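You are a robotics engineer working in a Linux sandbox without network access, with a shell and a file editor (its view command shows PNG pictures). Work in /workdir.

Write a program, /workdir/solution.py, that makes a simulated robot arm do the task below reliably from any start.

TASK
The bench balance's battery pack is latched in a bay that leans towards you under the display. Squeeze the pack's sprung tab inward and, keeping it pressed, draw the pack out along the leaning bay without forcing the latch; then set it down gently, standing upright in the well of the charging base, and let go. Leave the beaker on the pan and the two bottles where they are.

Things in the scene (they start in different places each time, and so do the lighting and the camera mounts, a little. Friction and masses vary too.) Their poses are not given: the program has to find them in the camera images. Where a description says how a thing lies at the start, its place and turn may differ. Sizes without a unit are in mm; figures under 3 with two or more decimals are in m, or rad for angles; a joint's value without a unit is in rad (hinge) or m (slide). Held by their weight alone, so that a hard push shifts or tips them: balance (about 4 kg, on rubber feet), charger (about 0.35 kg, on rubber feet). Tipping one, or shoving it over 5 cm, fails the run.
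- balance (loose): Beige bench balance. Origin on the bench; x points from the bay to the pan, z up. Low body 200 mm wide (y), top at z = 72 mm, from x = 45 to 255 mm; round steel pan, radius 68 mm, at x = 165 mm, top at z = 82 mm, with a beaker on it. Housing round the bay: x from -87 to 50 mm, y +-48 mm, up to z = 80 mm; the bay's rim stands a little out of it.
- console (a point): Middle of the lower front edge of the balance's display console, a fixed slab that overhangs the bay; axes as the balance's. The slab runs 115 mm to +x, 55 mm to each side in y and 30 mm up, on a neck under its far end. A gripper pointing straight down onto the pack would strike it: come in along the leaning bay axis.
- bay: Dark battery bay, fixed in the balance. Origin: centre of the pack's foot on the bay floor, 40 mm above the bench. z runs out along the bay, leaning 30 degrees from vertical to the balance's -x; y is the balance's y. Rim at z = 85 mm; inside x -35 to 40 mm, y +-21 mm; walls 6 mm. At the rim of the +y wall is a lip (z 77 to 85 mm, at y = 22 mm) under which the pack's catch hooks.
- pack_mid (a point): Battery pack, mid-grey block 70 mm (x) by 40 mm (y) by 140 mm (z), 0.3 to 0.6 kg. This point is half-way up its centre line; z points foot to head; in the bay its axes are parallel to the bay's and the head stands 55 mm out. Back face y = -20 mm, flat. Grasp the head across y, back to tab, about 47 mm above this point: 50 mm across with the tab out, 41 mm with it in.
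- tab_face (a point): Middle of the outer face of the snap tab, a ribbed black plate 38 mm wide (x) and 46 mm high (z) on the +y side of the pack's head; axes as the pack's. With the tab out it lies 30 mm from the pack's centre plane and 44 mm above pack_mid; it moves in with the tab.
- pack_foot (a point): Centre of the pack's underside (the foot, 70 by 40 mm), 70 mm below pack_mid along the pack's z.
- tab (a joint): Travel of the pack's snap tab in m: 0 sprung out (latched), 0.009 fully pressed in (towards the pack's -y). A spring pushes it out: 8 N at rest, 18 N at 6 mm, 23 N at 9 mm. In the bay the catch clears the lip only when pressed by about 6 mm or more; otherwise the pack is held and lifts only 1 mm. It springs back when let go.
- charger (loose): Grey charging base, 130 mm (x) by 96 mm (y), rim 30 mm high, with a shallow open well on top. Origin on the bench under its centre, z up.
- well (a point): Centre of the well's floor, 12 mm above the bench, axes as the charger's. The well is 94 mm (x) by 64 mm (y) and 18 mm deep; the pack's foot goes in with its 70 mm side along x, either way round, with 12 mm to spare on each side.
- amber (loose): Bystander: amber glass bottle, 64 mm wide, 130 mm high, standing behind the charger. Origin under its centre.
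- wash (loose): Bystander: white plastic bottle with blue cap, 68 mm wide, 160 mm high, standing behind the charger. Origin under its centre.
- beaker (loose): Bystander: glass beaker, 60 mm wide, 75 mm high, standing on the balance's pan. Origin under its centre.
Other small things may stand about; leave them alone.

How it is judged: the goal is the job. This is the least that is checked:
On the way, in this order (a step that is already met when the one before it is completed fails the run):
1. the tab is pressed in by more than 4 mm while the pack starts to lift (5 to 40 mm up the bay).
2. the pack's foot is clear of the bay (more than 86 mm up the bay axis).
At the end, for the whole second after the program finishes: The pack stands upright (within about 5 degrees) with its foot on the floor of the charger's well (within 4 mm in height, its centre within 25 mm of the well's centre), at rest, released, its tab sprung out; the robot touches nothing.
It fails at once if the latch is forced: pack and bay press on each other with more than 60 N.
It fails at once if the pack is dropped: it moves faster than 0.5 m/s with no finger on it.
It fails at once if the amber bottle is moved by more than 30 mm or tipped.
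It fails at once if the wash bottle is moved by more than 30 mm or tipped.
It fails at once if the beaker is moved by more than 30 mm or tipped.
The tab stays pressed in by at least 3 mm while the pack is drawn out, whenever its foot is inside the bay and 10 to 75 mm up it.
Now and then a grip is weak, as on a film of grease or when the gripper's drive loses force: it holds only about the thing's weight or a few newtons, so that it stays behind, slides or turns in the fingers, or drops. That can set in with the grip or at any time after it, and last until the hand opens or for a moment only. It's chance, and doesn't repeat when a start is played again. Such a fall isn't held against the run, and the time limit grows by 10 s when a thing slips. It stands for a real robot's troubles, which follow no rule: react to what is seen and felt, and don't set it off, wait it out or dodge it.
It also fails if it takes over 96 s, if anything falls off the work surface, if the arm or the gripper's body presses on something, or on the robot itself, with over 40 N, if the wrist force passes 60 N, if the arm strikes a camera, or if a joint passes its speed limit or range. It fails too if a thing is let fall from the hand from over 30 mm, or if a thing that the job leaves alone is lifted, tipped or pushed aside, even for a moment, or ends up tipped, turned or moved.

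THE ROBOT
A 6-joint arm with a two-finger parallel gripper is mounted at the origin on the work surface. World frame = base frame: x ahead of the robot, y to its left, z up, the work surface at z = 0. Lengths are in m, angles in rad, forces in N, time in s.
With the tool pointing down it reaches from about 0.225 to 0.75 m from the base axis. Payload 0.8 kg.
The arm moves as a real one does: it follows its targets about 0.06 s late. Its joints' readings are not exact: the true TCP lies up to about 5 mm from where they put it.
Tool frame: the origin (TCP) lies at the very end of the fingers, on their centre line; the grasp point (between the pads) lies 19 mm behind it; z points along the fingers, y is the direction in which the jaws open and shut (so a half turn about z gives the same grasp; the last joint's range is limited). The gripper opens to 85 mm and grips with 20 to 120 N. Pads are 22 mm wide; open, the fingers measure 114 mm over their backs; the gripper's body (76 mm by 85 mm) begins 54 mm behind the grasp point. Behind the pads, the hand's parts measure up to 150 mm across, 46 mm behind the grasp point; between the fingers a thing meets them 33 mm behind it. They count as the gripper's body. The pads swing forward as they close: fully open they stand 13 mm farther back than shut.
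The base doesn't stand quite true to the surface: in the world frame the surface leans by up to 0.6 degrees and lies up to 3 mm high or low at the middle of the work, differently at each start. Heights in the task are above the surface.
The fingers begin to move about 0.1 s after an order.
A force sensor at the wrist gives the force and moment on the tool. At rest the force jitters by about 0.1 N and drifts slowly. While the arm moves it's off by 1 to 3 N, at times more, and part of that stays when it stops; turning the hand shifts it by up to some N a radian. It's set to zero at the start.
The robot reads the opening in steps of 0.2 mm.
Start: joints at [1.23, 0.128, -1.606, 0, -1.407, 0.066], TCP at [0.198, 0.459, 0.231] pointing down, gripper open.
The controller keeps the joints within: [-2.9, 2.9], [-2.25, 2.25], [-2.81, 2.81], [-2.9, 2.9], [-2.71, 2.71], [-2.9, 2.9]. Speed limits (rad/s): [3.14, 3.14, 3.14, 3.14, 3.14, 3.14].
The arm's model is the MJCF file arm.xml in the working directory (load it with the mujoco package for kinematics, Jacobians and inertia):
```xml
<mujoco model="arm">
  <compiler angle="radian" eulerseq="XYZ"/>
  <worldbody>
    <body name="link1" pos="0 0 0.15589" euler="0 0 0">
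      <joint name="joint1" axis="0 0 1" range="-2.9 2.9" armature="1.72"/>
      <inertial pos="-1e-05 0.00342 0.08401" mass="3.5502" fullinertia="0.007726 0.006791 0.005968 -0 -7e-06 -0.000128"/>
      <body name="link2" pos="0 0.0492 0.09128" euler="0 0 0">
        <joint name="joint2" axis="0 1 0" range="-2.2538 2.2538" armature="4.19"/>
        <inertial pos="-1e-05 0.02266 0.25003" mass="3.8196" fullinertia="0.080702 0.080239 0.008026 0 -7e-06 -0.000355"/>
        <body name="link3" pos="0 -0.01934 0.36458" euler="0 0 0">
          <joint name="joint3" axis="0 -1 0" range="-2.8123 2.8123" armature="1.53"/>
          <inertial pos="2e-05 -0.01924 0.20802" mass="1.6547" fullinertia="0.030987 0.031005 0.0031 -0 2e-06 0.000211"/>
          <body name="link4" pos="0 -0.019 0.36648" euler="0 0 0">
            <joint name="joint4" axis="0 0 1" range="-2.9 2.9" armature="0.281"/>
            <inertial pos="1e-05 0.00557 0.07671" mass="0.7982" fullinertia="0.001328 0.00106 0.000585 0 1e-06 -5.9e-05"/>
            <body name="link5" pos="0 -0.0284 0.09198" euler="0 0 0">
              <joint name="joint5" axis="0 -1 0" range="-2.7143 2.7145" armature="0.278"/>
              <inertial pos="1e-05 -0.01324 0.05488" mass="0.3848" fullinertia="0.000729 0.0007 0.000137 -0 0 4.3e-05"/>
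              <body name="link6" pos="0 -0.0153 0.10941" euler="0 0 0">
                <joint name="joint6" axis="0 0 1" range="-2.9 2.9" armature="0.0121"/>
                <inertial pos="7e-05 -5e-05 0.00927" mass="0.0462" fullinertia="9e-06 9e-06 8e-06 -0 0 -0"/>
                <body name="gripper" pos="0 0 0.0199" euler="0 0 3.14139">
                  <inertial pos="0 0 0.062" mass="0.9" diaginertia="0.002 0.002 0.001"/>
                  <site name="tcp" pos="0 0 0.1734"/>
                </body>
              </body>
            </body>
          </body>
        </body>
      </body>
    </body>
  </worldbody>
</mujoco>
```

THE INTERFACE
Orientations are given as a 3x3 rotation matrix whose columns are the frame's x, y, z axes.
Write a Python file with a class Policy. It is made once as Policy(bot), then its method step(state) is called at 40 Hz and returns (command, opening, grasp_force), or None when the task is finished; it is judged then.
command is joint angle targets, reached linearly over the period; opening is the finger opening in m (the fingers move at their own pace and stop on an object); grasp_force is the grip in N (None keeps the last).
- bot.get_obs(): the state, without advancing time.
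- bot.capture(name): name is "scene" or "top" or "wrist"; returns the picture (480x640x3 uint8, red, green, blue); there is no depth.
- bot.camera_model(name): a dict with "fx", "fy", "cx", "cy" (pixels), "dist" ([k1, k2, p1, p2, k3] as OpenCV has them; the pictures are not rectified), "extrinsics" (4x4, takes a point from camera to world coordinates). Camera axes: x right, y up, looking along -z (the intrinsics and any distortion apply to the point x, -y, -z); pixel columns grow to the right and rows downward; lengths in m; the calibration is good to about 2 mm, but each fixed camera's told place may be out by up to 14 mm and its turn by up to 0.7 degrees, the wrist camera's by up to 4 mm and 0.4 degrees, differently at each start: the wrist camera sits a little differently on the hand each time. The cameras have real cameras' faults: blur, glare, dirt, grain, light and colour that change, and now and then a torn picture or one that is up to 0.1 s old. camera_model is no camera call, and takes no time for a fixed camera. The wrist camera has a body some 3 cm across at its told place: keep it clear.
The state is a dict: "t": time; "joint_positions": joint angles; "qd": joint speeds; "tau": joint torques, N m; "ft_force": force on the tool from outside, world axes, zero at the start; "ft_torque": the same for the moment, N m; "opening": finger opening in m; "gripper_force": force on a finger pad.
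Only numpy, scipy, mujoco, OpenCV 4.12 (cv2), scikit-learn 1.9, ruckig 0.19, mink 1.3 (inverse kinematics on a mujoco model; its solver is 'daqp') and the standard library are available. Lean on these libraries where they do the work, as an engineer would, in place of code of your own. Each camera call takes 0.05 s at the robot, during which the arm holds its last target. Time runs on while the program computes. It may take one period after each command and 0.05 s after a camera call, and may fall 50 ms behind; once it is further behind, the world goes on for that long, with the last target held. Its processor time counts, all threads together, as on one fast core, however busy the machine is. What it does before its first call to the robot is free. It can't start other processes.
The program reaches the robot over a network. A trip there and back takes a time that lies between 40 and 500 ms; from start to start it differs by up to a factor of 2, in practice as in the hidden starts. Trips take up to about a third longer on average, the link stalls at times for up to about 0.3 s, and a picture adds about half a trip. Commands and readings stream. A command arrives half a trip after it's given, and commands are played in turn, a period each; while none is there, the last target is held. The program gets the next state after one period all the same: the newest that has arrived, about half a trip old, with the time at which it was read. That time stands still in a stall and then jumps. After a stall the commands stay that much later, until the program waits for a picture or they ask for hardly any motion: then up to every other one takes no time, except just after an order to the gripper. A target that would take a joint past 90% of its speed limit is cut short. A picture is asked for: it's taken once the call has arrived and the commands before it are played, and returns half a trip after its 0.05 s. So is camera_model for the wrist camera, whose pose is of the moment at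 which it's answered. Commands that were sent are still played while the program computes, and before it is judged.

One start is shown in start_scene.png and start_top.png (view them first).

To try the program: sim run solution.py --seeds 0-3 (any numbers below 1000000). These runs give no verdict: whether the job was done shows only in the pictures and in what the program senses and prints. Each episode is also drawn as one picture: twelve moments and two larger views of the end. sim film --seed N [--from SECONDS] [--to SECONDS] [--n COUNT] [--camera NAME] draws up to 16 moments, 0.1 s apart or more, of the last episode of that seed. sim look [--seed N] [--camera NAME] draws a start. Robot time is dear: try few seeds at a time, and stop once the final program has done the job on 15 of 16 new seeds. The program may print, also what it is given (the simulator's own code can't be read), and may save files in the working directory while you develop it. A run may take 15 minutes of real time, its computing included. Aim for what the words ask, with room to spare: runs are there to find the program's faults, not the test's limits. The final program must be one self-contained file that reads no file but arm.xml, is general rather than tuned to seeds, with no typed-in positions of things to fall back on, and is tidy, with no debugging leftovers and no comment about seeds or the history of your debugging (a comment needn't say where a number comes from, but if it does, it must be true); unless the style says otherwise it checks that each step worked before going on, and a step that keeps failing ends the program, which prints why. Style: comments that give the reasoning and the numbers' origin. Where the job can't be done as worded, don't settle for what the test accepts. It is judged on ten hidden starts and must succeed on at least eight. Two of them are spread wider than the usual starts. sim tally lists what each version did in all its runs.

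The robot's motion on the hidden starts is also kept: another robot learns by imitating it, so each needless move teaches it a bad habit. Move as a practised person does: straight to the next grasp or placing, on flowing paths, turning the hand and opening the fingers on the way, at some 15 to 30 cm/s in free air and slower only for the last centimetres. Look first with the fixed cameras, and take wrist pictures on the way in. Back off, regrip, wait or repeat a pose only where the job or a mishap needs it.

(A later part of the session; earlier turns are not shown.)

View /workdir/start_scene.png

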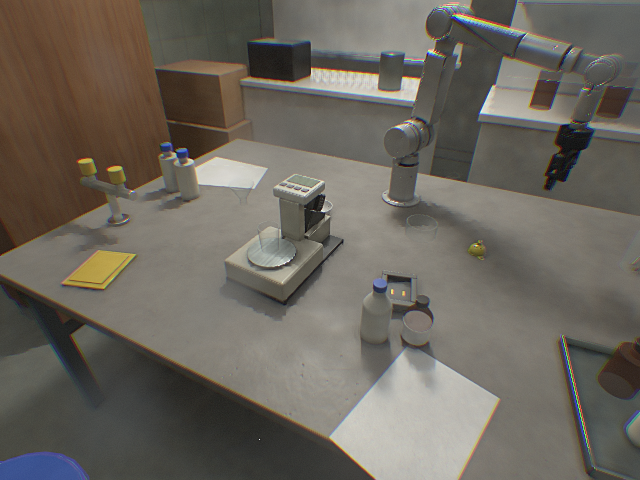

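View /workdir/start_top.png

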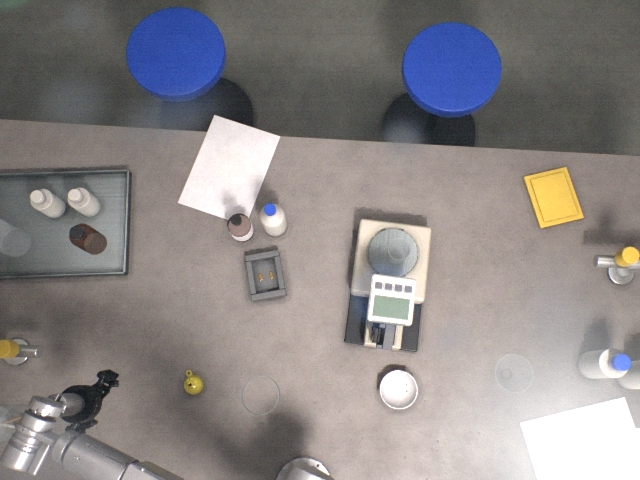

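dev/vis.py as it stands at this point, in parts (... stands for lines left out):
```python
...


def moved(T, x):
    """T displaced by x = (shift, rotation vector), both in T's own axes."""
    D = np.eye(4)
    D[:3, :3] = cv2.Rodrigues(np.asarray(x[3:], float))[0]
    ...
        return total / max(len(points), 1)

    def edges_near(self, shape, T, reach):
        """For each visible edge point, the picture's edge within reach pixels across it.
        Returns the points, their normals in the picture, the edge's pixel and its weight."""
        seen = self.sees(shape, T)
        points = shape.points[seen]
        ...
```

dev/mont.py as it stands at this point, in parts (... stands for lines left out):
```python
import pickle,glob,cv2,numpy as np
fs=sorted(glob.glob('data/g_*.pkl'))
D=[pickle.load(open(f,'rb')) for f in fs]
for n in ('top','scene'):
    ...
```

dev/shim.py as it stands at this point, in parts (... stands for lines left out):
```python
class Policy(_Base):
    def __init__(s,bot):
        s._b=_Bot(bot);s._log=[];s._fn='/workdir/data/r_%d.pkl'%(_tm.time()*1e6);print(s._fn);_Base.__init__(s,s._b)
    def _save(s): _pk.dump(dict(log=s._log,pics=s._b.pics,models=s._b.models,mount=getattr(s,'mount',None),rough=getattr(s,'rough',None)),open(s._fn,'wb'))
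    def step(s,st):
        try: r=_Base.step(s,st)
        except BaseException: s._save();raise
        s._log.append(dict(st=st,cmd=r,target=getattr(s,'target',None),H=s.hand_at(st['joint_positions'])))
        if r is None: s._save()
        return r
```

```bash
cd /workdir; cat > solution.py <<'E'
"""Take the balance's battery pack out of its leaning bay and stand it in the charger's well.

Things are found by matching their edges in the pictures: roughly with the fixed cameras, then
exactly with the wrist camera on the way in. Poses are 4x4 matrices. The hand frame is the tool
frame turned half about x, so that its z points up the fingers, as the held pack's does.
"""
import itertools

import cv2
import mink
import mujoco
import numpy as np
from scipy.ndimage import maximum_filter, uniform_filter1d
from scipy.spatial.transform import Rotation

MM = 1e-3
DEG = np.pi / 180
PERIOD = 1 / 40
TRIES = 5  # fetches of the pack; about as many as fit in the time limit

PACK_SHUT = 41 * MM  # across the head with the tab in
TAB_TRAVEL = 9 * MM
PACK_BROAD = 70 * MM
WELL_FLOOR = 12 * MM
OPEN = 85 * MM
READY = 66 * MM  # 8 mm to spare on each side of the head with its tab out

GRIP = 50.0  # twice the tab spring's 23 N
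GRIP_LYING = 80.0  # a pack lifted lying down also twists in the pads
GRIP_LANDING = 28.0  # keeps the tab in, but lets the pads give if the foot lands early

CRUISE = 0.27
ACCELERATION = 0.7
JOINT_SPEED = 1.6  # half the limit
SETTLE = 0.2  # before a picture: the arm's 0.06 s lag, plus 0.1 s that the picture may be old
BUMP = 15.0  # well above the pack's weight (6 N) plus the sensor's error in motion (3 N)


class Mishap(Exception):
    """A step went wrong; retry is the way to fetch the pack again."""

    def __init__(self, why, retry):
        super().__init__(why)
        self.retry = retry


class GiveUp(Exception):
    """A step keeps failing."""


# ---------------------------------------------------------------- poses

def frame(xyz=(0, 0, 0), yaw=0.0, tilt=0.0, roll=0.0):
    """A pose turned by yaw about z, whose own z then leans by tilt towards its -x."""
    T = np.eye(4)
    T[:3, :3] = Rotation.from_euler("ZYX", [yaw, -tilt, roll]).as_matrix()
    T[:3, 3] = xyz
    return T


def moved(T, x):
    """T displaced by x = (shift, rotation vector), both in T's own axes."""
    D = np.eye(4)
    D[:3, :3] = cv2.Rodrigues(np.array(x[3:], float))[0]
    D[:3, 3] = x[:3]
    return T @ D


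def shifted(T, x=0.0, y=0.0, z=0.0):
    """T displaced along the world's axes."""
    return frame((x, y, z)) @ T


def apply(T, points):
    return np.asarray(points) @ T[:3, :3].T + T[:3, 3]


def seen_from(T, other):
    return np.linalg.solve(T, other)


def yaw_of(T):
    return np.arctan2(-T[0, 1], T[1, 1])


def coordinates(T):
    """The arguments of frame(). Yaw is kept within half a turn of the direction from the base,
    so that interpolating it never winds the last joint through its stop."""
    yaw, pitch, roll = Rotation.from_matrix(T[:3, :3]).as_euler("ZYX")
    bearing = np.arctan2(T[1, 3], T[0, 3])
    return np.r_[T[:3, 3], bearing + (yaw - bearing + np.pi) % (2 * np.pi) - np.pi, -pitch, roll]


TOOL_TO_HAND = frame(roll=np.pi)
BAY = frame((0, 0, 40 * MM), tilt=30 * DEG)  # in the balance's frame
PACK_MID = frame((0, 0, 70 * MM))
# The hand in the pack's frame: pads (2 mm back at this opening) centred on the head with its tab
# in, 49 mm above the middle, which leaves 10 mm between head and palm.
HEAD_GRASP = frame((0, 0.5 * MM, 99 * MM))
# The ways the pack can rest, with its middle over the origin: on its foot, on either narrow side,
# on its back, and on its tab, whose lower edge (10 mm proud, 91 mm up) props it at 6 degrees.
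RESTS = [frame((0, 0, z * MM), tilt=tilt * DEG, roll=roll * DEG) @ np.linalg.inv(PACK_MID)
         for z, tilt, roll in ((70, 0, 0), (35, 90, 0), (35, -90, 0), (20, 0, 90), (28, 0, -84))]


# ---------------------------------------------------------------- what the things look like
# In mm. Sizes that the task doesn't give were measured in camera pictures.

class Shape:
    """Points along a thing's edges, and boxes for its bulk. Given in mm, kept in m."""

    def __init__(self):
        self.points, self.tangents = np.zeros((0, 3)), np.zeros((0, 3))
        self.boxes = []

    def line(self, *corners, gap=5):
        for a, b in itertools.pairwise(np.array(corners) * MM):
            length = np.linalg.norm(b - a)
            n = max(1, round(length / (gap * MM)))
            self.points = np.r_[self.points, a + np.outer((np.arange(n) + 0.5) / n, b - a)]
            self.tangents = np.r_[self.tangents, np.tile((b - a) / length, (n, 1))]

    def rect(self, x0, x1, y0, y1, z, gap=5):
        self.line((x0, y0, z), (x1, y0, z), (x1, y1, z), (x0, y1, z), (x0, y0, z), gap=gap)

    def box(self, x0, x1, y0, y1, z0, z1):
        self.boxes.append(np.sort(np.array([[x0, y0, z0], [x1, y1, z1]]) * MM, axis=0))

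    def bulk_points(self):
        return np.array([p for low, high in self.boxes
                         for p in itertools.product(*np.linspace(low, high, 4).T)])


def balance_shape():
    shape = Shape()
    for side in (1, -1):
        shape.line((-82, side * 100, 9), (40, side * 100, 9), gap=8)  # dark base plate
        shape.line((-86, side * 52, 6), (-86, side * 96, 6))
        shape.line((45, side * 52, 12), (45, side * 94, 12))  # where the body meets the plate
        shape.line((-80, side * 48, 77), (40, side * 48, 77), gap=8)  # housing
    shape.rect(45, 255, -100, 100, 70, gap=14)
    pan = [(165 + 68 * np.cos(a), 68 * np.sin(a), 82) for a in np.linspace(0, 2 * np.pi, 31)]
    shape.line(*pan, gap=14)
    shape.box(46, 254, -99, 99, 13, 69)
    shape.box(-86, 50, -47, 47, 10, 76)
    return shape


def console_shape():
    """In the balance's frame. Its place differs by some mm between balances, so that is fitted."""
    shape = Shape()
    shape.rect(-28, 22.5, -42.5, 42.5, 227, gap=4)  # the displays on top and in front
    shape.line((-40.5, -40, 219), (-40.5, -40, 201), (-40.5, 40, 201), (-40.5, 40, 219), gap=4)
    shape.box(-39, 75, -55, 55, 197, 226)
    return shape


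def pack_shape(tab_out):
    """From the centre of the foot. The tab lies between two posts; seams tell head from foot."""
    shape = Shape()
    shape.rect(-35, 35, -20, 20, 0)
    shape.rect(-35, 35, -20, 20, 58)
    shape.rect(-35, 35, -20, 5, 140, gap=4)
    for side in (1, -1):
        x, post = side * 35, side * 24
        shape.line((x, 5, 140), (x, 20, 140), (post, 20, 140), (post, 5, 140), gap=4)
        for y, z in ((-20, 0), (20, 0), (5, 58)):
            shape.line((x, y, z), (x, y, 140), gap=7)
    shape.box(-34.5, 34.5, -19.5, 19.5, 0.5, 139.5)
    if tab_out:
        shape.line((-19, 30, 91), (19, 30, 91), (19, 30, 137), (-19, 30, 137), (-19, 30, 91))
        shape.box(-18.5, 18.5, 19, 29.5, 91.5, 136.5)
    return shape


def charger_shape():
    shape = Shape()
    shape.rect(-65, 65, -48, 48, 29, gap=6)
    for side in (1, -1):
        shape.line((side * 47, -48, 29), (side * 47, 48, 29), gap=6)
        shape.line((-47, side * 32, 29), (47, side * 32, 29), gap=6)
        shape.box(side * 47.5, side * 64.5, -47.5, 47.5, 0, 28.5)
        shape.box(-47, 47, side * 32.5, side * 47.5, 0, 28.5)
    return shape


def pads_shape(opening):
    """The outline of the fully open pads as the wrist camera sees it."""
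    shape = Shape()
    y = opening / MM / 2
    for side in ((1, 1, 1), (1, -1, 1)):
        for ends in (((-11, y, 32), (-11, y, 18)), ((-7, y, 13), (8, y, 13)),
                     ((8.8, y + 2, 13), (8.8, y + 5.5, 13)), ((10.2, y + 6.3, 16), (10.2, y + 6.3, 24))):
            shape.line(*np.multiply(ends, side), gap=1.5)
    return shape


def hand_shape(opening, whole=False):
    """Fingers, knuckles and palm; if whole, also the gripper's body, the camera and the wrist."""
    shape = Shape()
    y = opening / MM / 2
    for side in (1, -1):
        shape.box(-12, 12, side * y, side * (y + 15), 2, 55)
        shape.box(-20, 20, side * (y - 3), side * (y + 33), 48, 130)
    shape.box(-20, 20, -43, 43, 82, 130)
    if whole:
        shape.box(-38, 38, -43, 43, 73, 175)
        shape.box(50, 87, -10, 27, 124, 160)
        shape.box(-55, 55, -55, 55, 175, 340)
    return shape


def bulk_shape(*boxes):
    shape = Shape()
    for box in boxes:
        shape.box(*box)
    return shape


BALANCE, CONSOLE, CHARGER = balance_shape(), console_shape(), charger_shape()
PACK, HELD_PACK = pack_shape(True), pack_shape(False)
# To keep clear of: the balance's base plate, bay, neck and beaker; the bottles behind the charger.
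ON_BALANCE = bulk_shape((-87, 255, -100, 100, 0, 12), (-80, 50, -30, 30, 0, 140),
                        (40, 80, -35, 35, 0, 200), (105, 225, -60, 60, 0, 160))
BOTTLES = bulk_shape((95, 190, -90, 90, 0, 162))
BENCH = bulk_shape((-1000, 1000, -1000, 1000, -100, 0))


def hidden(points, eye, shape, T):
    """Which points lie behind the shape's boxes as seen from eye (a slab test)."""
    inverse = np.linalg.inv(T)
    origin = apply(inverse, eye)
    ray = apply(inverse, points) - origin + 1e-12
    end = 1 - 4 * MM / np.linalg.norm(ray, axis=1)  # stop short, lest a box hide its own edges
    out = np.zeros(len(points), bool)
    for low, high in shape.boxes:
        a, b = (low - origin) / ray, (high - origin) / ray
        enter, leave = np.minimum(a, b).max(1), np.maximum(a, b).min(1)
        out |= (enter < leave) & (leave > 0) & (enter < end)
    return out


def clearance(points, obstacles):
    """Least distance from the points to the obstacles' boxes; negative inside."""
    gaps = []
    for shape, T in obstacles:
        local = apply(np.linalg.inv(T), points)
        gaps += [np.maximum(low - local, local - high).max(1).min() for low, high in shape.boxes]
    return min(gaps)


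# ---------------------------------------------------------------- matching edges in a picture

class View:
    """A rectified picture with its camera's pose, and the (shape, pose) pairs known to block it."""

    def __init__(self, picture, model, pose, blockers=()):
        K = np.array([[model["fx"], 0, model["cx"]], [0, model["fy"], model["cy"]], [0, 0, 1]])
        self.P = K @ np.diag([1.0, -1, -1]) @ np.linalg.inv(pose)[:3]
        self.eye, self.blockers = pose[:3, 3], list(blockers)
        gray = cv2.undistort(cv2.cvtColor(picture, cv2.COLOR_RGB2GRAY), K, np.asarray(model["dist"]))
        # The square root lifts the edges between dark parts.
        self.gray = cv2.GaussianBlur(np.sqrt(gray.astype(np.float32) + 8), (0, 0), 0.9)
        self.gx, self.gy = (cv2.Sobel(self.gray, -1, i, 1 - i, scale=1 / 8) for i in (1, 0))
        slope = cv2.magnitude(self.gx, self.gy)
        # Edge strength saturates just above the picture's grain, so that exposure hardly matters.
        self.grain = 2 * float(np.median(slope[::4, ::4])) + 0.05
        self.strength = slope**2 / (slope**2 + self.grain**2)
        self.fields = {}

    @staticmethod
    def oriented(gx, gy, strength, blur):
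        """Edge strength times cos and sin of twice the edge's direction: light-to-dark and
        dark-to-light count alike, and grain averages to nothing."""
        weight = strength / (gx * gx + gy * gy + 1e-9)
        return [cv2.GaussianBlur(f * weight, (0, 0), blur) for f in (gx * gx - gy * gy, 2 * gx * gy)]

    def project(self, points):
        u = points @ self.P[:, :3].T + self.P[:, 3]
        return u[..., :2] / np.maximum(u[..., 2:], 1e-6)

    def sees(self, shape, T, others=()):
        points = apply(T, shape.points)
        u = self.project(points)
        seen = ((u > 6) & (u < np.array(self.gray.shape[::-1]) - 6)).all(1)
        for blocker in [(shape, T), *others, *self.blockers]:
            seen &= ~hidden(points, self.eye, *blocker)
        return seen

    def blank(self, things):
        """Leave the things' own edges out of later searches."""
        for shape, T in things:
            for box in shape.boxes:
                corners = self.project(apply(T, list(itertools.product(*box.T))))
                cv2.fillConvexPoly(self.strength, cv2.convexHull(corners.clip(-3000, 3000).astype(np.int32)), 0)

    def sweep(self, points, tangents, xs, ys, yaws):
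        """How well the level edges among these points match at each (yaw, x, y) on the bench.
        The picture is laid on each edge's plane, where moving the thing only shifts the picture."""
        level = abs(tangents[:, 2]) < 0.2
        points, tangents = points[level], tangents[level]
        step = xs[1] - xs[0]
        pad = int(np.hypot(*points[:, :2].T).max(initial=0) / step) + 2
        heights = np.round(points[:, 2] / step) * step
        planes = {}
        for z in set(heights):
            H = self.P @ np.array([[0, step / 2, xs[0] - pad * step], [step / 2, 0, ys[0] - pad * step],
                                   [0, 0, z], [0, 0, 1]])
            size = (2 * (len(ys) + 2 * pad), 2 * (len(xs) + 2 * pad))
            gray, strength = (cv2.warpPerspective(a, H, size, flags=cv2.INTER_LINEAR | cv2.WARP_INVERSE_MAP)
                              for a in (self.gray, self.strength))
            fields = self.oriented(cv2.Sobel(gray, -1, 0, 1), cv2.Sobel(gray, -1, 1, 0), strength, 1.2)
            # Taking off the local mean cancels the direction that a slanting view gives to grain.
            planes[z] = [f[::2, ::2] - cv2.blur(f[::2, ::2], (15, 15)) for f in fields]
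        normals = np.arctan2(tangents[:, 0], -tangents[:, 1])
        total = np.zeros((len(yaws), len(xs), len(ys)), np.float32)
        for layer, yaw in zip(total, yaws):
            cells = pad + np.rint(apply(frame(yaw=yaw), points)[:, :2] / step).astype(int)
            angles = (2 * (normals + yaw)).astype(np.float32)
            for (i, j), z, c, s in zip(cells, heights, np.cos(angles), np.sin(angles)):
                window = np.s_[i:i + len(xs), j:j + len(ys)]
                layer += c * planes[z][0][window] + s * planes[z][1][window]
        return total / max(len(points), 1)

    def sweep_standing(self, shape, grid, typical, others=()):
        """sweep() for a thing that stands on the bench, with the edges that show at its typical pose."""
        seen = self.sees(shape, typical, others)
        return self.sweep(shape.points[seen], shape.tangents[seen], *grid)

    def match(self, shape, poses, blur=1.0, others=()):
        """Edge score, up to 1, of each of several poses. They must be close enough to the first
        to show the same edges."""
        if blur not in self.fields:
            self.fields[blur] = self.oriented(self.gx, self.gy, self.strength, blur)
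        poses = np.array(poses)
        seen = self.sees(shape, poses[0], others)
        u, ahead = (self.project(p @ poses[:, :3, :3].transpose(0, 2, 1) + poses[:, None, :3, 3])
                    for p in (shape.points[seen], shape.points[seen] + MM * shape.tangents[seen]))
        angle = 2 * np.arctan2(*(ahead - u).transpose(2, 0, 1)[::-1])
        column, row = np.rint(u).clip(0, np.array(self.gray.shape[::-1]) - 1).astype(int).transpose(2, 0, 1)
        c, s = (f[row, column] for f in self.fields[blur])
        return -(c * np.cos(angle) + s * np.sin(angle)).sum(1) / max(seen.sum(), 60)

    def edges_near(self, shape, T, reach, others):
        """For each visible edge point, the picture's edge within reach pixels across it.
        Returns the points, their normals in the picture, the edges' pixels and their weights."""
        seen = self.sees(shape, T, others)
        points = shape.points[seen]
        u = self.project(apply(T, points))
        along = self.project(apply(T, points + MM * shape.tangents[seen])) - u
        along /= np.linalg.norm(along, axis=1, keepdims=True) + 1e-12
        normal = along[:, ::-1] * [1, -1]
        if not len(points):
            return points, normal, u, np.zeros(0)
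        offsets = np.arange(-reach, reach + 0.01, 0.25)
        grid = (u[:, None] + offsets[:, None] * normal[:, None]).astype(np.float32)
        gx, gy = (cv2.remap(g, grid, None, cv2.INTER_CUBIC) for g in (self.gx, self.gy))
        across = abs(gx * normal[:, :1] + gy * normal[:, 1:]) - abs(gx * along[:, :1] + gy * along[:, 1:])
        across = np.maximum(across, 0)
        peak = (across >= np.roll(across, 1, 1)) & (across >= np.roll(across, -1, 1))
        peak[:, [0, -1]] = False
        weight = peak * across / (across + 2 * self.grain)
        pick = (weight * np.exp(-(offsets / reach) ** 2)).argmax(1)
        return points, normal, u + offsets[pick, None] * normal, weight[np.arange(len(u)), pick]

    def fit(self, layout, slack, start=None, reaches=(6, 4, 3, 2)):
        """Pull edges onto the picture's. layout(x) lists (shape, pose) for the unknowns x; slack is
        how far from zero each is expected to lie. Returns x and, for each shape, the share of its
        points that found an edge."""
        slack = np.array(slack, float)
        x = np.zeros(len(slack)) if start is None else np.array(start, float)

        def misses(x):
            return [((self.project(apply(T, points)) - pixel) * normal).sum(1)
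                    for (_, T), (points, normal, pixel, _) in zip(layout(x), found)]

        for reach in reaches:
            parts = layout(x)
            found = [self.edges_near(shape, T, reach, [p for p in parts if p[0] is not shape])
                     for shape, T in parts]
            weight = np.concatenate([f[3] for f in found])
            miss = np.concatenate(misses(x))
            J = np.array([np.concatenate(misses(x + d)) - miss for d in np.diag(slack * 1e-3)]).T / 1e-3
            step = np.zeros(len(x))
            for scale in (reach, reach / 2, reach / 4, reach / 4):  # reweighted, to shed false edges
                w = weight**2 / (1 + ((miss + J @ step) / scale) ** 2)
                step = -np.linalg.solve(J.T @ (J * w[:, None]) + np.eye(len(x)), J.T @ (w * miss) + x / slack)
            x = x + step * slack
        return x, [np.sum((abs(m) < 1.2) & (f[3] > 0.25)) / max(len(m), 30) for m, f in zip(misses(x), found)]

    def fit_pose(self, shape, T, slack, **options):
        x, (share,) = self.fit(lambda x: [(shape, moved(T, x))], slack, **options)
        return moved(T, x), share


# ---------------------------------------------------------------- finding each thing

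# Slack of a thing standing on the bench, whose height and lean are known to 3 mm and 0.6 degrees.
STANDING = [0.01, 0.01, 0.004, 0.006, 0.006, 0.04]


def grid_round(T, reach, step, turn, turn_step):
    span = np.arange(-reach, reach + step / 2, step)
    return T[0, 3] + span, T[1, 3] + span, yaw_of(T) + np.arange(-turn, turn + turn_step / 2, turn_step)


def peaks(scores, grid, count=1):
    """The best (pose, score) pairs of a sweep that are at least 10 cells apart."""
    xs, ys, yaws = grid
    scores = scores.copy()
    for _ in range(count):
        k, i, j = np.unravel_index(scores.argmax(), scores.shape)
        yield frame((xs[i], ys[j], 0), yaws[k]), scores[k, i, j]
        scores[:, max(i - 10, 0):i + 10, max(j - 10, 0):j + 10] = -1


def find_roughly(views, shape, yaws, others=(), ruled_out=None, count=1):
    """Search the arm's reach in both fixed cameras. Returns (pose, score) pairs, best first."""
    grid = np.arange(0.28, 0.80, 5 * MM), np.arange(-0.55, 0.55, 5 * MM), yaws
    middle = frame((grid[0].mean(), 0, 0))
    sweeps = [view.sweep_standing(shape, grid, middle, [(o, middle) for o in others]) for view in views]
    # The cameras' told poses are each off, so they may disagree by 30 mm (6 cells).
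    near = (3, 13, 13)
    joint = np.maximum(*(a + maximum_filter(b, near) for a, b in (sweeps, sweeps[::-1])))
    cells = np.stack([*np.meshgrid(grid[0], grid[1], indexing="ij"), np.zeros(joint.shape[1:])], -1)
    if ruled_out:
        joint[:, ruled_out(cells)] = -1
    found = []
    for guess, _ in peaks(joint, grid, count):
        close = ((abs(cells - guess[:3, 3]).max(-1) < 32 * MM)
                 & (abs(yaws - yaw_of(guess)) < 5 * DEG)[:, None, None])
        poses, scores = [], []
        for view, scored in zip(views, sweeps):
            pose = view.fit_pose(shape, next(peaks(scored * close, grid))[0], STANDING, reaches=(2, 2))[0]
            poses.append([pose[0, 3], pose[1, 3], yaw_of(pose)])
            scores.append(max(view.match(shape, [pose], 0.6)[0], 0.01))
        x, y, yaw = np.average(poses, axis=0, weights=np.square(scores))
        found.append((frame((x, y, 0), yaw), np.mean(scores)))
    return sorted(found, key=lambda pair: -pair[1])


def find_balance(view, guess):
    """Poses of the balance and of the pack in its bay, and how well each matched."""
    grid = grid_round(guess, 50 * MM, 2 * MM, 6 * DEG, 1.5 * DEG)
    body = view.sweep_standing(BALANCE, grid, guess, [(CONSOLE, guess), (PACK, guess @ BAY)])
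    console = view.sweep_standing(CONSOLE, grid, guess)
    T = next(peaks(body + maximum_filter(console, (1, 11, 5)), grid))[0]
    (dx, dy, dz), _ = max((view.fit(lambda x: [(CONSOLE, T @ frame(x))], [0.01, 0.004, 0.01], (dx, 0, 0),
                                    reaches=(14, 8, 4, 2)) for dx in (-0.01, 0, 0.01)), key=lambda r: r[1])
    T = T @ frame((0, dy, 0))
    # After a slip the pack may hang on the lip instead of being seated.
    lifts = np.arange(0, 40 * MM, MM)
    scores = view.match(PACK, [T @ BAY @ frame((0, 0, z)) for z in lifts], 2.0, [(CONSOLE, T), (BALANCE, T)])
    lift = lifts[scores.argmax()] if scores.max() > scores[:5].max() + 0.03 else 0.0

    def layout(x):
        balance = moved(T, x[:6])
        return [(BALANCE, balance), (CONSOLE, balance @ frame((x[6], 0, x[7]))),
                (PACK, balance @ BAY @ frame(x[8:] + (0, 0, lift)))]

    slack = STANDING + [0.01, 0.01] + [0.001, 0.0004, 0.004 if lift else 0.001]
    x, shares = view.fit(layout, slack, [0] * 6 + [dx, dz] + [0] * 3)
    (_, balance), _, (_, pack) = layout(x)
    return balance, pack, np.mean(shares[:2]), shares[2]


def find_charger(view, guess):
    grid = grid_round(guess, 44 * MM, 2 * MM, 14 * DEG, 2 * DEG)
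    T = next(peaks(view.sweep_standing(CHARGER, grid, guess), grid))[0]
    return view.fit_pose(CHARGER, T, STANDING)


def find_in_hand(view, hand, held):
    """The pack's pose in the hand. Between flat pads it can only slide, or turn about their axis."""
    def placed(dx, dy, dz, turn):
        return hand @ frame((dx, dy, dz + 19 * MM), tilt=turn) @ frame((0, 0, -19 * MM)) @ held

    slides = [frame((dx * MM, 0, dz * MM)) for dx in (0, -3, 3, -6, 6, -9, 9) for dz in range(2, -40, -3)]
    slides = hand @ np.array(slides) @ np.linalg.inv(hand)
    tried = []
    for turn in np.arange(-39, 40, 3) * DEG:
        scores = view.match(HELD_PACK, slides @ placed(0, 0, 0, turn), 3.0)
        tried.append((scores.max(), seen_from(hand, slides[scores.argmax()] @ hand)[:3, 3], turn))
    starts = [np.zeros(4)] + [np.r_[slide, turn] for _, slide, turn in sorted(tried, key=lambda t: -t[0])[:3]]
    results = []
    for start in starts:
        x, _ = view.fit(lambda x: [(HELD_PACK, placed(*(start + x)))], [0.003, 0.002, 0.003, 0.03])
        results.append(placed(*(start + x)))
    scores = np.array([view.match(HELD_PACK, [T])[0] for T in results])
    scores[0] += 0.05  # unless it clearly matches worse, the pack is where it was gripped
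    return seen_from(hand, results[scores.argmax()])


def find_loose_pack(view, centre):
    """Search round centre for the pack in any of its rests. Returns its pose and score."""
    grid = grid_round(centre, 0.28, 4 * MM, np.pi, 6 * DEG)
    guesses = []
    for rest in RESTS:
        points, tangents = apply(rest, PACK.points), PACK.tangents @ rest[:3, :3].T
        top = ~hidden(points, np.array([0, 0, 1.0]), PACK, rest) & (points[:, 2] > 0.6 * points[:, 2].max())
        guesses += [T @ rest for T, _ in peaks(view.sweep(points[top], tangents[top], *grid), grid, 3)]
    found = [settle_pack(view, T) for T in guesses]
    best = max(found, key=lambda pair: pair[1])[0]
    return turn_pack(view, best)


def settle_pack(view, T):
    """Refine a loose pack's pose. It may lie askew on something, so all six coordinates are
    searched, by a narrowing random search, before the fit."""
    random = np.random.default_rng(0)
    mid = T @ PACK_MID
    for spread, blur in ((1, 4.0), (1, 4.0), (0.7, 3.0), (0.5, 2.0), (0.3, 2.0)):
        steps = random.normal(size=(150, 6)) * spread * ([6 * MM] * 3 + [6 * DEG] * 3)
        steps[0] = 0
        poses = np.array([moved(mid, step) for step in steps])
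        scores = view.match(PACK, poses @ np.linalg.inv(PACK_MID), blur)
        mid = moved(mid, steps[np.argsort(scores)[-6:]].mean(0))
    fits = [view.fit_pose(PACK, start, [0.006] * 3 + [0.06] * 3)[0] for start in (T, mid @ np.linalg.inv(PACK_MID))]
    return max(((pose, view.match(PACK, [pose])[0]) for pose in fits), key=lambda pair: pair[1])


def turn_pack(view, T):
    """The pack's outline is the same after a half turn about any axis: let seams and tab decide."""
    turns = [np.diag([*signs, 1.0]) for signs in ((1, 1, 1), (1, -1, -1), (-1, 1, -1), (-1, -1, 1))]
    return max((settle_pack(view, T @ PACK_MID @ turn @ np.linalg.inv(PACK_MID)) for turn in turns),
               key=lambda pair: pair[1])


def loose_grasps(pack):
    """Hand poses in the pack's frame that can take it from where it rests. A lying pack is taken at
    a slant, so that the quarter turn is shared between picking it up and standing it down."""
    up = pack[2, :3]
    if up[2] > 0.7:
        return [HEAD_GRASP, frame((0, MM, 0), np.pi) @ HEAD_GRASP @ frame((0, MM, 0)) @ frame((0, -MM, 0))]
    axis = int(abs(up[1]) > abs(up[0]))
    top = np.eye(3)[axis] * np.sign(up[axis])
    height = 35 if axis == 0 else 30 if up[1] > 0 else 20  # mm from the centre line to the top face
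    # The grasp point goes 20 mm in from the head's upper edge, less 4 mm to keep that off the palm.
    point = frame((top * (height - 20) + (0, 0, 120)) * MM, np.arctan2(-top[1], -top[0]))
    return [point @ frame(tilt=slant * DEG) @ frame((0, 0, -15 * MM), half_turn)
            for slant in (45, 60, 30) for half_turn in (0, np.pi)]


# ---------------------------------------------------------------- the arm

class Arm:
    def __init__(self):
        model = mujoco.MjModel.from_xml_path("arm.xml")
        self.configuration = mink.Configuration(model)
        self.task = mink.FrameTask("tcp", "site", position_cost=1.0, orientation_cost=0.3)
        self.limits = [mink.ConfigurationLimit(model, min_distance_from_limits=0.05)]

    def hand(self, q):
        self.configuration.update(q)
        return self.configuration.get_transform_frame_to_world("tcp", "site").as_matrix() @ TOOL_TO_HAND

    def joints(self, hand, q):
        """Joint angles near q that put the hand at a nearby pose."""
        self.configuration.update(q)
        self.task.set_target(mink.SE3.from_matrix(hand @ TOOL_TO_HAND))
        for _ in range(2):
            velocity = mink.solve_ik(self.configuration, [self.task], 1.0, "daqp", 1e-6, limits=self.limits)
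            self.configuration.integrate_inplace(velocity, 1.0)
        return self.configuration.q

    def path(self, q, poses, blends=(), spacing=5 * MM):
        """Straight lines through the poses, the corners rounded over the lengths in blends.
        Returns distances along it and the joint angles there, or None if the arm can't follow it."""
        metric = np.array([1, 1, 1, 0.2, 0.2, 0.2])  # a radian counts as 0.2 m, about the hand's length
        corners = [coordinates(T) for T in (self.hand(q), *poses)]
        line = corners[:1]
        for a, b, c, blend in zip(corners, corners[1:], corners[2:], itertools.chain(blends, itertools.repeat(0))):
            enter, leave = (b + (n - b) * min(0.5, blend / (np.linalg.norm((n - b) * metric) + 1e-9)) for n in (a, c))
            line += [(1 - t) ** 2 * enter + 2 * t * (1 - t) * b + t * t * leave for t in np.linspace(0, 1, 25)]
        line = np.array(line + corners[-1:])
        along = np.r_[0, np.cumsum(np.linalg.norm(np.diff(line, axis=0) * metric, axis=1))]
        distances = np.linspace(0, along[-1] + 1e-6, int(along[-1] / spacing) + 3)
        joints = [q]
        for c in np.array([np.interp(distances[1:], along, column) for column in line.T]).T:
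            pose = frame(c[:3], *c[3:])
            joints.append(self.joints(pose, joints[-1]))
            if abs(self.hand(joints[-1]) - pose).max() > 0.4 * spacing:
                return None
        return distances, np.array(joints)


def timed(distances, joints, speed, slow):
    """Distance along a path at each period. slow lists (from, to, speed) for stretches of it,
    counted from its end where negative."""
    s = np.linspace(0, distances[-1], int(distances[-1] / (0.5 * MM)) + 3)
    rates = abs(np.gradient(joints, distances, axis=0)).max(1)
    v = np.minimum(speed, JOINT_SPEED / np.interp(s, distances, rates + 1e-9))
    for start, end, limit in slow:
        offset = s[-1] if start < 0 else 0
        inside = (s >= start + offset) & (s <= end + offset)
        v[inside] = np.minimum(v[inside], limit)
    v[[0, -1]] = 0
    # No speed may exceed what can be reached from, or braked to, any other point's limit.
    work = 2 * ACCELERATION * s
    v = np.sqrt(np.minimum(np.minimum.accumulate(v**2 - work) + work,
                           np.minimum.accumulate((v**2 + work)[::-1])[::-1] - work).clip(0))
    times = np.r_[0, np.cumsum(2 * np.diff(s) / (v[1:] + v[:-1]))]
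    # A running mean over 0.125 s rounds off the steps in acceleration.
    return uniform_filter1d(np.interp(np.arange(-PERIOD, times[-1] + 3 * PERIOD, PERIOD), times, s), 5, mode="nearest")


# ---------------------------------------------------------------- the job

class Policy:
    """The job is written as generators, which yield once for each control period."""

    def __init__(self, bot):
        self.bot, self.arm = bot, Arm()
        self.state = self.q = None
        self.opening, self.grip = OPEN, GRIP
        self.lens = self.mount = None  # the wrist camera's model, and its pose in the hand
        self.balance = self.charger = None
        self.other_chargers = []  # the fixed cameras' next best guesses
        self.balance_seen = self.charger_seen = False  # with the wrist camera
        self.held = None  # the pack's pose in the hand
        self.job = self.run()

    def step(self, state):
        self.state = state
        if self.q is None:
            self.q = np.array(state["joint_positions"])
        try:
            next(self.job)
        except StopIteration:
            return None
        return self.q, self.opening, self.grip

    def run(self):
        try:
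            self.survey()
            fetch = self.fetch_from_bay
            for _ in range(TRIES):
                try:
                    yield from fetch()
                    if self.held is not None:
                        yield from self.set_down()
                    print("Done: the pack stands in the well.")
                    return
                except Mishap as mishap:
                    print(f"At {self.state['t']:.1f} s: {mishap}.")
                    fetch = mishap.retry
            raise GiveUp(f"the pack is not in the well after {TRIES} tries")
        except GiveUp as reason:
            print(f"Giving up: {reason}.")

    # ------------------------------------------------------------ senses

    def hand(self):
        return self.arm.hand(self.state["joint_positions"])

    def target(self):
        return self.arm.hand(self.q)

    def pushed(self, limit, direction=None):
        """A test for the force having grown by limit from now, in all or along a direction."""
        start = np.array(self.state["ft_force"])

        def test():
            change = self.state["ft_force"] - start
            return (np.linalg.norm(change) if direction is None else change @ direction) > limit
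        return test

    def tab_side(self):
        """+1 or -1 for the finger that is on the tab; 0 if the pack is held by its narrow sides."""
        return round(self.held[1, 1])

    def width(self):
        return PACK_SHUT if self.tab_side() else PACK_BROAD

    def empty(self):
        return self.state["opening"] < self.width() - 6 * MM

    def loose(self):
        """The fingers stand further apart than with the tab in by the 6 mm that clear the lip."""
        return self.state["opening"] > self.width() + 2.5 * MM

    def look(self):
        """A wrist picture, once the arm is still."""
        picture = self.bot.capture("wrist")
        self.state = self.bot.get_obs()
        hand = self.hand()
        return View(picture, self.lens, hand @ self.mount, [(hand_shape(self.state["opening"]), hand)])

    def survey(self):
        """Find balance and charger with the fixed cameras, and the wrist camera's place on the hand."""
        for _ in range(3):
            views = []
            for name in ("top", "scene"):
                model = self.bot.camera_model(name)
                views.append(View(self.bot.capture(name), model, model["extrinsics"]))
            # The bay leans towards the robot, so the balance's x points more or less ahead.
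            (self.balance, score), = find_roughly(views, BALANCE, np.arange(-60, 61, 2) * DEG, [CONSOLE])

            def under_balance(cells):
                x, y, _ = apply(np.linalg.inv(self.balance), cells).transpose(2, 0, 1)
                return (abs(x - 0.085) < 0.21) & (abs(y) < 0.14)  # its outline, and 40 mm more

            chargers = find_roughly(views, CHARGER, np.arange(-88, 89, 4) * DEG, ruled_out=under_balance, count=4)
            if min(score, chargers[0][1]) > 0.2:
                break
        else:
            raise GiveUp("the fixed cameras don't show the balance and the charger")
        self.charger, *self.other_chargers = [pose for pose, _ in chargers]

        # The wrist camera is up to 4 mm off its told place, and the pack has 1 mm of play in the bay.
        # Where the pads appear in the picture gives the camera's place relative to them.
        self.lens = self.bot.camera_model("wrist")
        told = seen_from(self.hand(), self.lens["extrinsics"])
        pads = pads_shape(self.state["opening"])
        for _ in range(3):
            error, share = View(self.bot.capture("wrist"), self.lens, told).fit_pose(
                pads, np.eye(4), [0.003] * 3 + [0.004] * 3, reaches=(16, 10, 5, 3, 2))
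            if share > 0.7:
                self.mount = seen_from(error, told)
                return
        print("The pads don't show clearly: using the wrist camera's told place.")
        self.mount = told

    # ------------------------------------------------------------ moves

    def wait(self, seconds, until=lambda: False):
        for _ in range(round(seconds / PERIOD)):
            if until():
                return True
            yield
        return until()

    def move(self, poses, blends=(), speed=CRUISE, slow=(), stop=None):
        """Go through the poses. Returns False if stop() cut the move short. Without a stop() of its
        own the move is through free air, and a bump ends the job."""
        path = self.arm.path(self.q, poses, blends)
        if path is None:
            raise GiveUp("the arm can't reach where it has to go")
        distances, joints = path
        test = stop or self.pushed(2 * BUMP)

        def go(s):
            self.q = np.array([np.interp(s, distances, column) for column in joints.T])

        last = 0.0
        for s in timed(distances, joints, speed, slow):
            if test():
                # Brake along the path at three times the usual rate.
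                for stride in np.arange(s - last, 0, -3 * ACCELERATION * PERIOD**2)[1:]:
                    last += stride
                    go(last)
                    yield
                if stop is None:
                    raise GiveUp("the hand ran into something")
                return False
            go(s)
            last = s
            yield
        return True

    def finger_offset(self, opening):
        """Where the hand should be, relative to its place with the fingers shut, for the pads not to
        drag the pack as the tab moves: the back pad stays on the back, and as the pads swing (13 mm
        in all, about 1.5 mm of that over the tab's travel) the hand moves the other way."""
        out = np.clip(opening - PACK_SHUT, 0, TAB_TRAVEL) * abs(self.tab_side())
        return frame((0, self.tab_side() * out / 2, -out / 6))

    def work_fingers(self, opening, shut_pose):
        """Move the fingers at 60 mm/s, with the hand keeping to finger_offset()."""
        start = self.opening
        ramp = np.linspace(start, opening, int(abs(opening - start) / (0.06 * PERIOD)) + 2)
        # The fingers follow an order 0.1 s late, the arm 0.06 s: so the arm is told two periods later.
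        for now, before in zip(np.r_[ramp, opening, opening], np.r_[start, start, ramp]):
            self.opening = float(now)
            self.q = self.arm.joints(shut_pose @ self.finger_offset(before), self.q)
            yield

    def grasp(self, pack, grasp, force):
        """Come in along the fingers and squeeze. Returns whether the pack is held firmly."""
        self.held, self.grip = np.linalg.inv(grasp), force
        ready = READY if self.tab_side() else OPEN
        self.opening = ready
        start, shut = self.target(), pack @ grasp
        there = shut @ self.finger_offset(ready)
        # Be in line before the fingertips are level with the head, 42 mm before the end.
        arrived = yield from self.move([there @ frame((0, 0, 65 * MM)), there], [20 * MM], speed=0.18,
                                       slow=[(-15 * MM, 0, 0.06)], stop=self.pushed(10))
        if arrived:
            for _ in range(2):
                yield from self.work_fingers(self.width() - 11 * MM, shut)
                # Allow for the link's longest trip and a stall.
                yield from self.wait(1.0, lambda: self.empty() or self.state["gripper_force"] > 0.7 * force)
                if not self.empty() and not self.loose():
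                    return True
                print(f"At {self.state['t']:.1f} s: the squeeze failed.")
                yield from self.let_go()
        yield from self.move([self.target() @ frame((0, 0, 50 * MM)), start], [20 * MM], stop=lambda: False)
        return False

    def let_go(self):
        ready = READY if self.tab_side() else OPEN
        yield from self.work_fingers(ready, self.target())
        if not (yield from self.wait(1.5, lambda: self.state["opening"] > ready - 10 * MM)):
            raise GiveUp("the fingers don't open")

    def lost(self, why, retry):
        self.held, self.opening = None, OPEN
        return Mishap(why, retry)

    # ------------------------------------------------------------ steps

    def fetch_from_bay(self):
        """Squeeze the tab, draw the pack out and carry it to above the charger."""
        # 210 mm up the bay the camera sees console, pack and base plate, and the fingers are 55 mm
        # from the console: twice what the fixed cameras may be out.
        yield from self.move([self.balance @ BAY @ frame((0, 0, 210 * MM))])
        yield from self.wait(SETTLE)
        for _ in range(3):
            balance, pack, balance_share, pack_share = find_balance(self.look(), self.balance)
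            if balance_share > 0.55:
                break
        else:
            raise GiveUp("the wrist camera doesn't show the balance")
        if not self.balance_seen:  # the fixed cameras are out by about as much at the charger
            self.charger = shifted(self.charger, *(balance - self.balance)[:2, 3])
        elif pack_share < 0.45:
            raise Mishap("the pack isn't in the bay", self.fetch_from_bench)
        self.balance, self.balance_seen = balance, True
        if not (yield from self.grasp(pack, HEAD_GRASP, GRIP)):
            raise self.lost("no grip on the pack in the bay", self.fetch_from_bay)
        yield from self.draw_out(pack @ HEAD_GRASP)

    def draw_out(self, gripped):
        def drawn(hand):
            return seen_from(gripped, hand)[2, 3]

        def in_line(hand):
            return np.linalg.norm(seen_from(gripped, hand)[:2, 3]) < 10 * MM

        def in_bay():
            return in_line(self.hand()) and drawn(self.hand()) < 80 * MM

        jammed = self.pushed(2 * BUMP)
        for _ in range(3):
            # The pack lies on the bay's lower wall: ease it 2 mm into the 5 mm of play. Its foot is clear
            # after 86 mm; the path bends only after 105 mm, in case it has slid in the fingers.
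            done = drawn(self.target())
            axis = [(gripped @ frame((2 * MM, 0, z)), blend) for z, blend in ((0.03, 0.01), (0.14, 0.035))
                    if z > done + 5 * MM and in_line(self.target())]
            poses, blends = zip(*axis, *self.way_to_charger())
            # Slowly until the catch is past the 8 mm lip.
            if (yield from self.move(poses, blends, slow=[(0, 8 * MM - done, 0.04), (0, 0.09 - done, 0.13)],
                                     stop=lambda: self.empty() or jammed() or (in_bay() and self.loose()))):
                return
            stuck, over_bay = jammed(), in_line(self.hand())
            yield from self.wait(0.4)  # for the readings to catch up
            if self.empty():
                raise self.lost("the pack slipped from the fingers",
                                self.fetch_from_bay if over_bay else self.fetch_from_bench)
            if stuck and not in_line(self.hand()):
                raise GiveUp("the pack ran into something")
            if stuck or (in_bay() and self.loose()):
                break
        # Don't draw it on with the tab out, and don't let it fall: lower it until the bay carries it.
        yield from self.move([gripped], speed=0.03, stop=self.pushed(BUMP, gripped[:3, 2]))
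        yield from self.let_go()
        raise self.lost("the pack jammed or its tab came out", self.fetch_from_bay)

    def way_to_charger(self):
        """(pose, blend) pairs from the top of the pull to above the well."""
        hover = self.hover(self.charger, self.held)
        side = np.sign(seen_from(self.balance, hover)[1, 3])
        # Round the console's front corner, the foot 160 mm up, above what stands about on the bench.
        turn = yaw_of(seen_from(self.balance, hover))
        way = [(self.balance @ frame((-0.11, side * 0.125, 0.26), turn / 3, 12 * DEG), 0.07)]
        x, y = seen_from(self.charger, way[0][0])[:2, 3]
        if x > 0.3 * abs(y):  # that would pass the bottles behind the charger: come in from its side
            way.append((hover @ frame((0, np.sign(y) * 0.12, 0.05)), 0.06))
        return way + [(hover, 0)]

    @staticmethod
    def hover(charger, held):
        """The hand's pose with the foot 40 mm above the rim: as far as the pack can slide and be held."""
        return charger @ frame((0, 0, 70 * MM)) @ np.linalg.inv(held)

    def carry(self, poses, blends=(), **options):
        bumped = self.pushed(2 * BUMP)
        if not (yield from self.move(poses, blends, stop=lambda: self.empty() or bumped(), **options)):
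            if self.empty():
                raise self.lost("the pack slipped from the fingers", self.fetch_from_bench)
            raise GiveUp("the pack ran into something")

    def sight_charger(self):
        """From above the well, measure the pack in the hand and the charger below it."""
        while True:
            yield from self.wait(SETTLE)
            for _ in range(3):
                view, hand = self.look(), self.hand()
                if self.empty():
                    raise self.lost("the pack slipped from the fingers", self.fetch_from_bench)
                self.held = find_in_hand(view, hand, self.held)
                if self.charger_seen:
                    return
                view.blockers.append((HELD_PACK, hand @ self.held))
                charger, share = find_charger(view, self.charger)
                if share > 0.45:
                    self.charger, self.charger_seen = charger, True
                    return
            if not self.other_chargers:
                raise GiveUp("the wrist camera doesn't show the charger")
            print("The charger isn't here: trying the next likeliest place.")
            self.charger = self.other_chargers.pop(0)
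            hover = self.hover(self.charger, self.held)
            yield from self.carry([shifted(T, z=0.2) for T in (self.target(), hover)] + [hover], [0.06, 0.06])

    def set_down(self):
        """Lower the pack into the well until it touches, let go, and check that it stands."""
        self.grip = GRIP_LANDING
        for _ in range(3):
            yield from self.sight_charger()
            facing = seen_from(self.charger, self.hand() @ self.held)[0, 0]
            standing = self.charger @ frame((0, 0, WELL_FLOOR), 0 if facing > 0 else np.pi)
            seat = standing @ np.linalg.inv(self.held)
            # The floor's height is known to about 3 mm. The arm gives some 6 N per mm and a touch is
            # acted on 0.3 s late, so creeping at 8 mm/s adds about 15 N.
            touched = self.pushed(5, np.array([0, 0, 1]))
            yield from self.move([shifted(seat, z=40 * MM), shifted(seat, z=-8 * MM)], [15 * MM], speed=0.1,
                                 slow=[(-35 * MM, 0, 0.05), (-11 * MM, 0, 0.008)],
                                 stop=lambda: touched() or self.empty())
            if self.empty():
                raise self.lost("the pack slipped from the fingers", self.fetch_from_bench)
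            if self.hand()[2, 3] < seat[2, 3] + 7 * MM:
                break
            print(f"At {self.state['t']:.1f} s: the pack touched too high.")
            yield from self.move([shifted(seat, z=58 * MM)], speed=0.15, stop=self.empty)
        else:
            raise GiveUp("the pack won't go down into the well")
        yield from self.let_go()
        self.held = None
        yield from self.move([self.target() @ frame((0, 0, 65 * MM))], speed=0.18)
        yield from self.wait(SETTLE)
        for _ in range(2):
            pack, score = settle_pack(self.look(), standing)
            if score > 0.25 and self.in_well(pack):
                return
        raise self.lost("the pack doesn't stand in the well", self.fetch_from_bench)

    def in_well(self, pack):
        """Upright and inside the rim; on the rim it would be 18 mm higher."""
        T = seen_from(self.charger, pack)
        return T[2, 2] > np.cos(6 * DEG) and abs(T[:2, 3]).max() < 18 * MM and T[2, 3] < WELL_FLOOR + 9 * MM

    # ------------------------------------------------------------ after a fall

    def obstacles(self):
        return [(BALANCE, self.balance), (CONSOLE, self.balance), (ON_BALANCE, self.balance),
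                (CHARGER, self.charger), (BOTTLES, self.charger), (BENCH, np.eye(4))]

    @staticmethod
    def aloft(T):
        """T at a height where the hand, and a pack in it, pass over the console."""
        return shifted(T, z=max(0.0, 0.31 - T[2, 3]))

    def search_bench(self):
        """Look down from over the charger, then from nearer the bay, until the pack shows."""
        well, bay = self.charger[:3, 3], apply(self.balance, (-0.06, 0, 0))
        for spot in (well, (well + bay) / 2 - (0.05, 0, 0), (well + bay) / 2 + (0.15, 0, 0), bay):
            spot = spot * min(1, 0.66 / np.hypot(*spot[:2]))  # the arm's reach at this height
            lookout = self.aloft(frame(spot, yaw_of(self.charger)))
            yield from self.move([self.aloft(self.target()), lookout], [0.08])
            yield from self.wait(SETTLE)
            view = self.look()
            charger, share = find_charger(view, self.charger)  # the fall may have shifted it
            if share > 0.45:
                self.charger, self.charger_seen = charger, True
            view.blank(view.blockers + [(CONSOLE, self.balance)])
            pack, score = find_loose_pack(view, lookout)
            if score > 0.3:
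                return pack
        raise GiveUp("the fallen pack can't be found")

    def plan_pick(self, pack):
        """The grasp, and the way from it to the well, that keep best clear of things."""
        plans = []
        for grasp, half_turn in itertools.product(loose_grasps(pack), (0, np.pi)):
            held, pick = np.linalg.inv(grasp), pack @ grasp
            hover = self.hover(self.charger @ frame(yaw=half_turn), held)
            before = pick @ frame((0, 0, 90 * MM))
            bulk = hand_shape(READY if round(held[1, 1]) else OPEN, whole=True).bulk_points()
            room = min(clearance(apply(T, bulk), self.obstacles())
                       for T in (before, pick, shifted(pick, z=0.1), shifted(hover, z=-58 * MM)))
            way_in, way_out = [self.aloft(before), before], [self.aloft(pick), self.aloft(hover), hover]
            path = room > 2 * MM and self.arm.path(self.q, way_in + [pick] + way_out, spacing=20 * MM)
            if path:
                travel = abs(np.diff(path[1], axis=0)).max(1).sum()
                # Up to 15 mm, each mm of room is worth half a radian of joint travel.
                plans.append((travel - 0.5 * min(room / MM, 15), grasp, way_in, way_out))
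        if not plans:
            raise GiveUp("the pack lies where the hand can't take it")
        return min(plans, key=lambda plan: plan[0])[1:]

    def fetch_from_bench(self):
        """Find the fallen pack, pick it up and carry it, upright, to above the charger."""
        pack = yield from self.search_bench()
        if self.in_well(pack):
            return
        grasp, way_in, way_out = self.plan_pick(pack)
        yield from self.move(way_in, [0.06])
        yield from self.wait(SETTLE)
        pack, score = settle_pack(self.look(), pack)
        if score < 0.2:
            raise Mishap("the pack isn't where it seemed to lie", self.fetch_from_bench)
        if not (yield from self.grasp(pack, grasp, GRIP_LYING)):
            raise self.lost("no grip on the fallen pack", self.fetch_from_bench)
        yield from self.carry([self.aloft(self.target())] + way_out[1:], [0.06, 0.06], slow=[(0, 20 * MM, 0.08)])
E
sed -i 's|return \[HEAD_GRASP, frame((0, MM, 0), np.pi) @ HEAD_GRASP @ frame((0, MM, 0)) @ frame((0, -MM, 0))\]|return [HEAD_GRASP, HEAD_GRASP @ frame(yaw=np.pi)]|' solution.py
sed -i "s/target=getattr(s,'target',None),H=s.hand_at(st\['joint_positions'\])/target=s.target(),H=s.arm.hand(st['joint_positions'])/; s/rough=getattr(s,'rough',None)/bal=s.balance,ch=s.charger/" dev/shim.py
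cat > dev/ev1.py <<'E'
import sys;sys.path.insert(0,'.')
from solution import *
import pickle,glob,time
np.set_printoptions(precision=3,suppress=True,linewidth=200)
for f in sorted(glob.glob('data/g_*.pkl'))+sys.argv[1:]:
    d=pickle.load(open(f,'rb'));t=time.process_time()
    if 'pics' in d:
        for p in d['pics'][2::-1]: d[p['n']]=p['img'];d[p['n']+'_m']=d['models'][p['n']]
        d['st']=d['log'][0]['st']
    V=[View(d[n],d[n+'_m'],d[n+'_m']['extrinsics']) for n in('top','scene')]
    (b,s),=find_roughly(V,BALANCE,np.arange(-60,61,2)*DEG,[CONSOLE])
    def ub(c):
        x,y,_=apply(np.linalg.inv(b),c).transpose(2,0,1);return (abs(x-.085)<.21)&(abs(y)<.14)
    C=find_roughly(V,CHARGER,np.arange(-88,89,4)*DEG,ruled_out=ub,count=4);t=time.process_time()-t
    e,sh=View(d['wrist'],d['wrist_m'],seen_from(Arm().hand(d['st']['joint_positions']),d['wrist_m']['extrinsics'])).fit_pose(pads_shape(.08535),np.eye(4),[.003]*3+[.004]*3,reaches=(16,10,5,3,2))
    print(coordinates(b)[[0,1,3]],round(s,2),coordinates(C[0][0])[[0,1,3]],np.array([c[1] for c in C]),C[1][0][:2,3],round(t,2),e[:3,3]*1e3,round(sh,2))
E
python dev/ev1.py
```

```text
[ 0.66  -0.131  0.328] 0.67 [ 0.569  0.262 -0.067] [0.556 0.535 0.302 0.179] [0.58  0.261] 1.06 [-1.865  1.622  1.12 ] 1.0
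[ 0.601  0.236 -0.332] 0.49 [ 0.702 -0.08   0.161] [0.588 0.527 0.327 0.218] [ 0.709 -0.069] 1.02 [-2.459 -2.26   1.437] 0.98
[ 0.486 -0.165  0.064] 0.67 [ 0.523  0.264 -0.223] [0.556 0.545 0.225 0.178] [0.511 0.257] 1.04 [-0.043 -1.236  2.214] 1.0
[ 0.611  0.179 -0.268] 0.54 [ 0.567 -0.155 -0.305] [0.628 0.368 0.317 0.305] [ 0.572 -0.128] 0.98 [-3.531 -1.687 -0.235] 0.88
[ 0.458 -0.171 -0.154] 0.61 [ 0.465  0.326 -0.309] [0.502 0.453 0.23  0.168] [0.481 0.321] 0.99 [ 2.405 -1.999 -1.277] 1.0
[ 0.491  0.248 -0.317] 0.59 [ 0.552 -0.156 -0.221] [0.602 0.523 0.25  0.234] [ 0.57  -0.153] 0.94 [ 0.595 -1.071 -2.594] 1.0
[ 0.558  0.281 -0.085] 0.6 [ 0.513 -0.144 -0.126] [0.536 0.474 0.261 0.22 ] [ 0.514 -0.128] 0.99 [-0.356 -2.319  3.21 ] 1.0
[ 0.433 -0.295 -0.19 ] 0.69 [0.556 0.41  0.215] [0.591 0.537 0.351 0.31 ] [0.564 0.41 ] 0.96 [-0.384  0.008  1.472] 1.0
[0.502 0.195 0.194] 0.68 [ 0.569 -0.286 -0.088] [0.602 0.548 0.282 0.223] [ 0.579 -0.287] 0.93 [-1.399  0.325  1.199] 1.0
[ 0.696 -0.085  0.199] 0.57 [0.649 0.216 0.278] [0.454 0.302 0.302 0.302] [ 0.454 -0.235] 0.88 [-0.487 -2.634  1.228] 0.9
[ 0.518  0.202 -0.319] 0.48 [ 0.466 -0.111 -0.253] [0.531 0.414 0.241 0.169] [ 0.484 -0.108] 0.88 [-3.392 -2.155 -0.613] 1.0
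[ 0.539  0.236 -0.247] 0.58 [ 0.597 -0.371  0.24 ] [0.581 0.326 0.232 0.18 ] [ 0.619 -0.365] 0.94 [-2.537  1.44  -1.242] 1.0
[ 0.543 -0.111 -0.169] 0.62 [ 0.484  0.333 -0.358] [0.578 0.527 0.352 0.226] [0.493 0.332] 0.88 [-0.468 -3.133  2.32 ] 1.0
[ 0.586 -0.185 -0.254] 0.59 [ 0.475  0.402 -0.266] [0.488 0.487 0.319 0.308] [0.486 0.399] 0.89 [ 0.949 -0.789  2.947] 1.0
```

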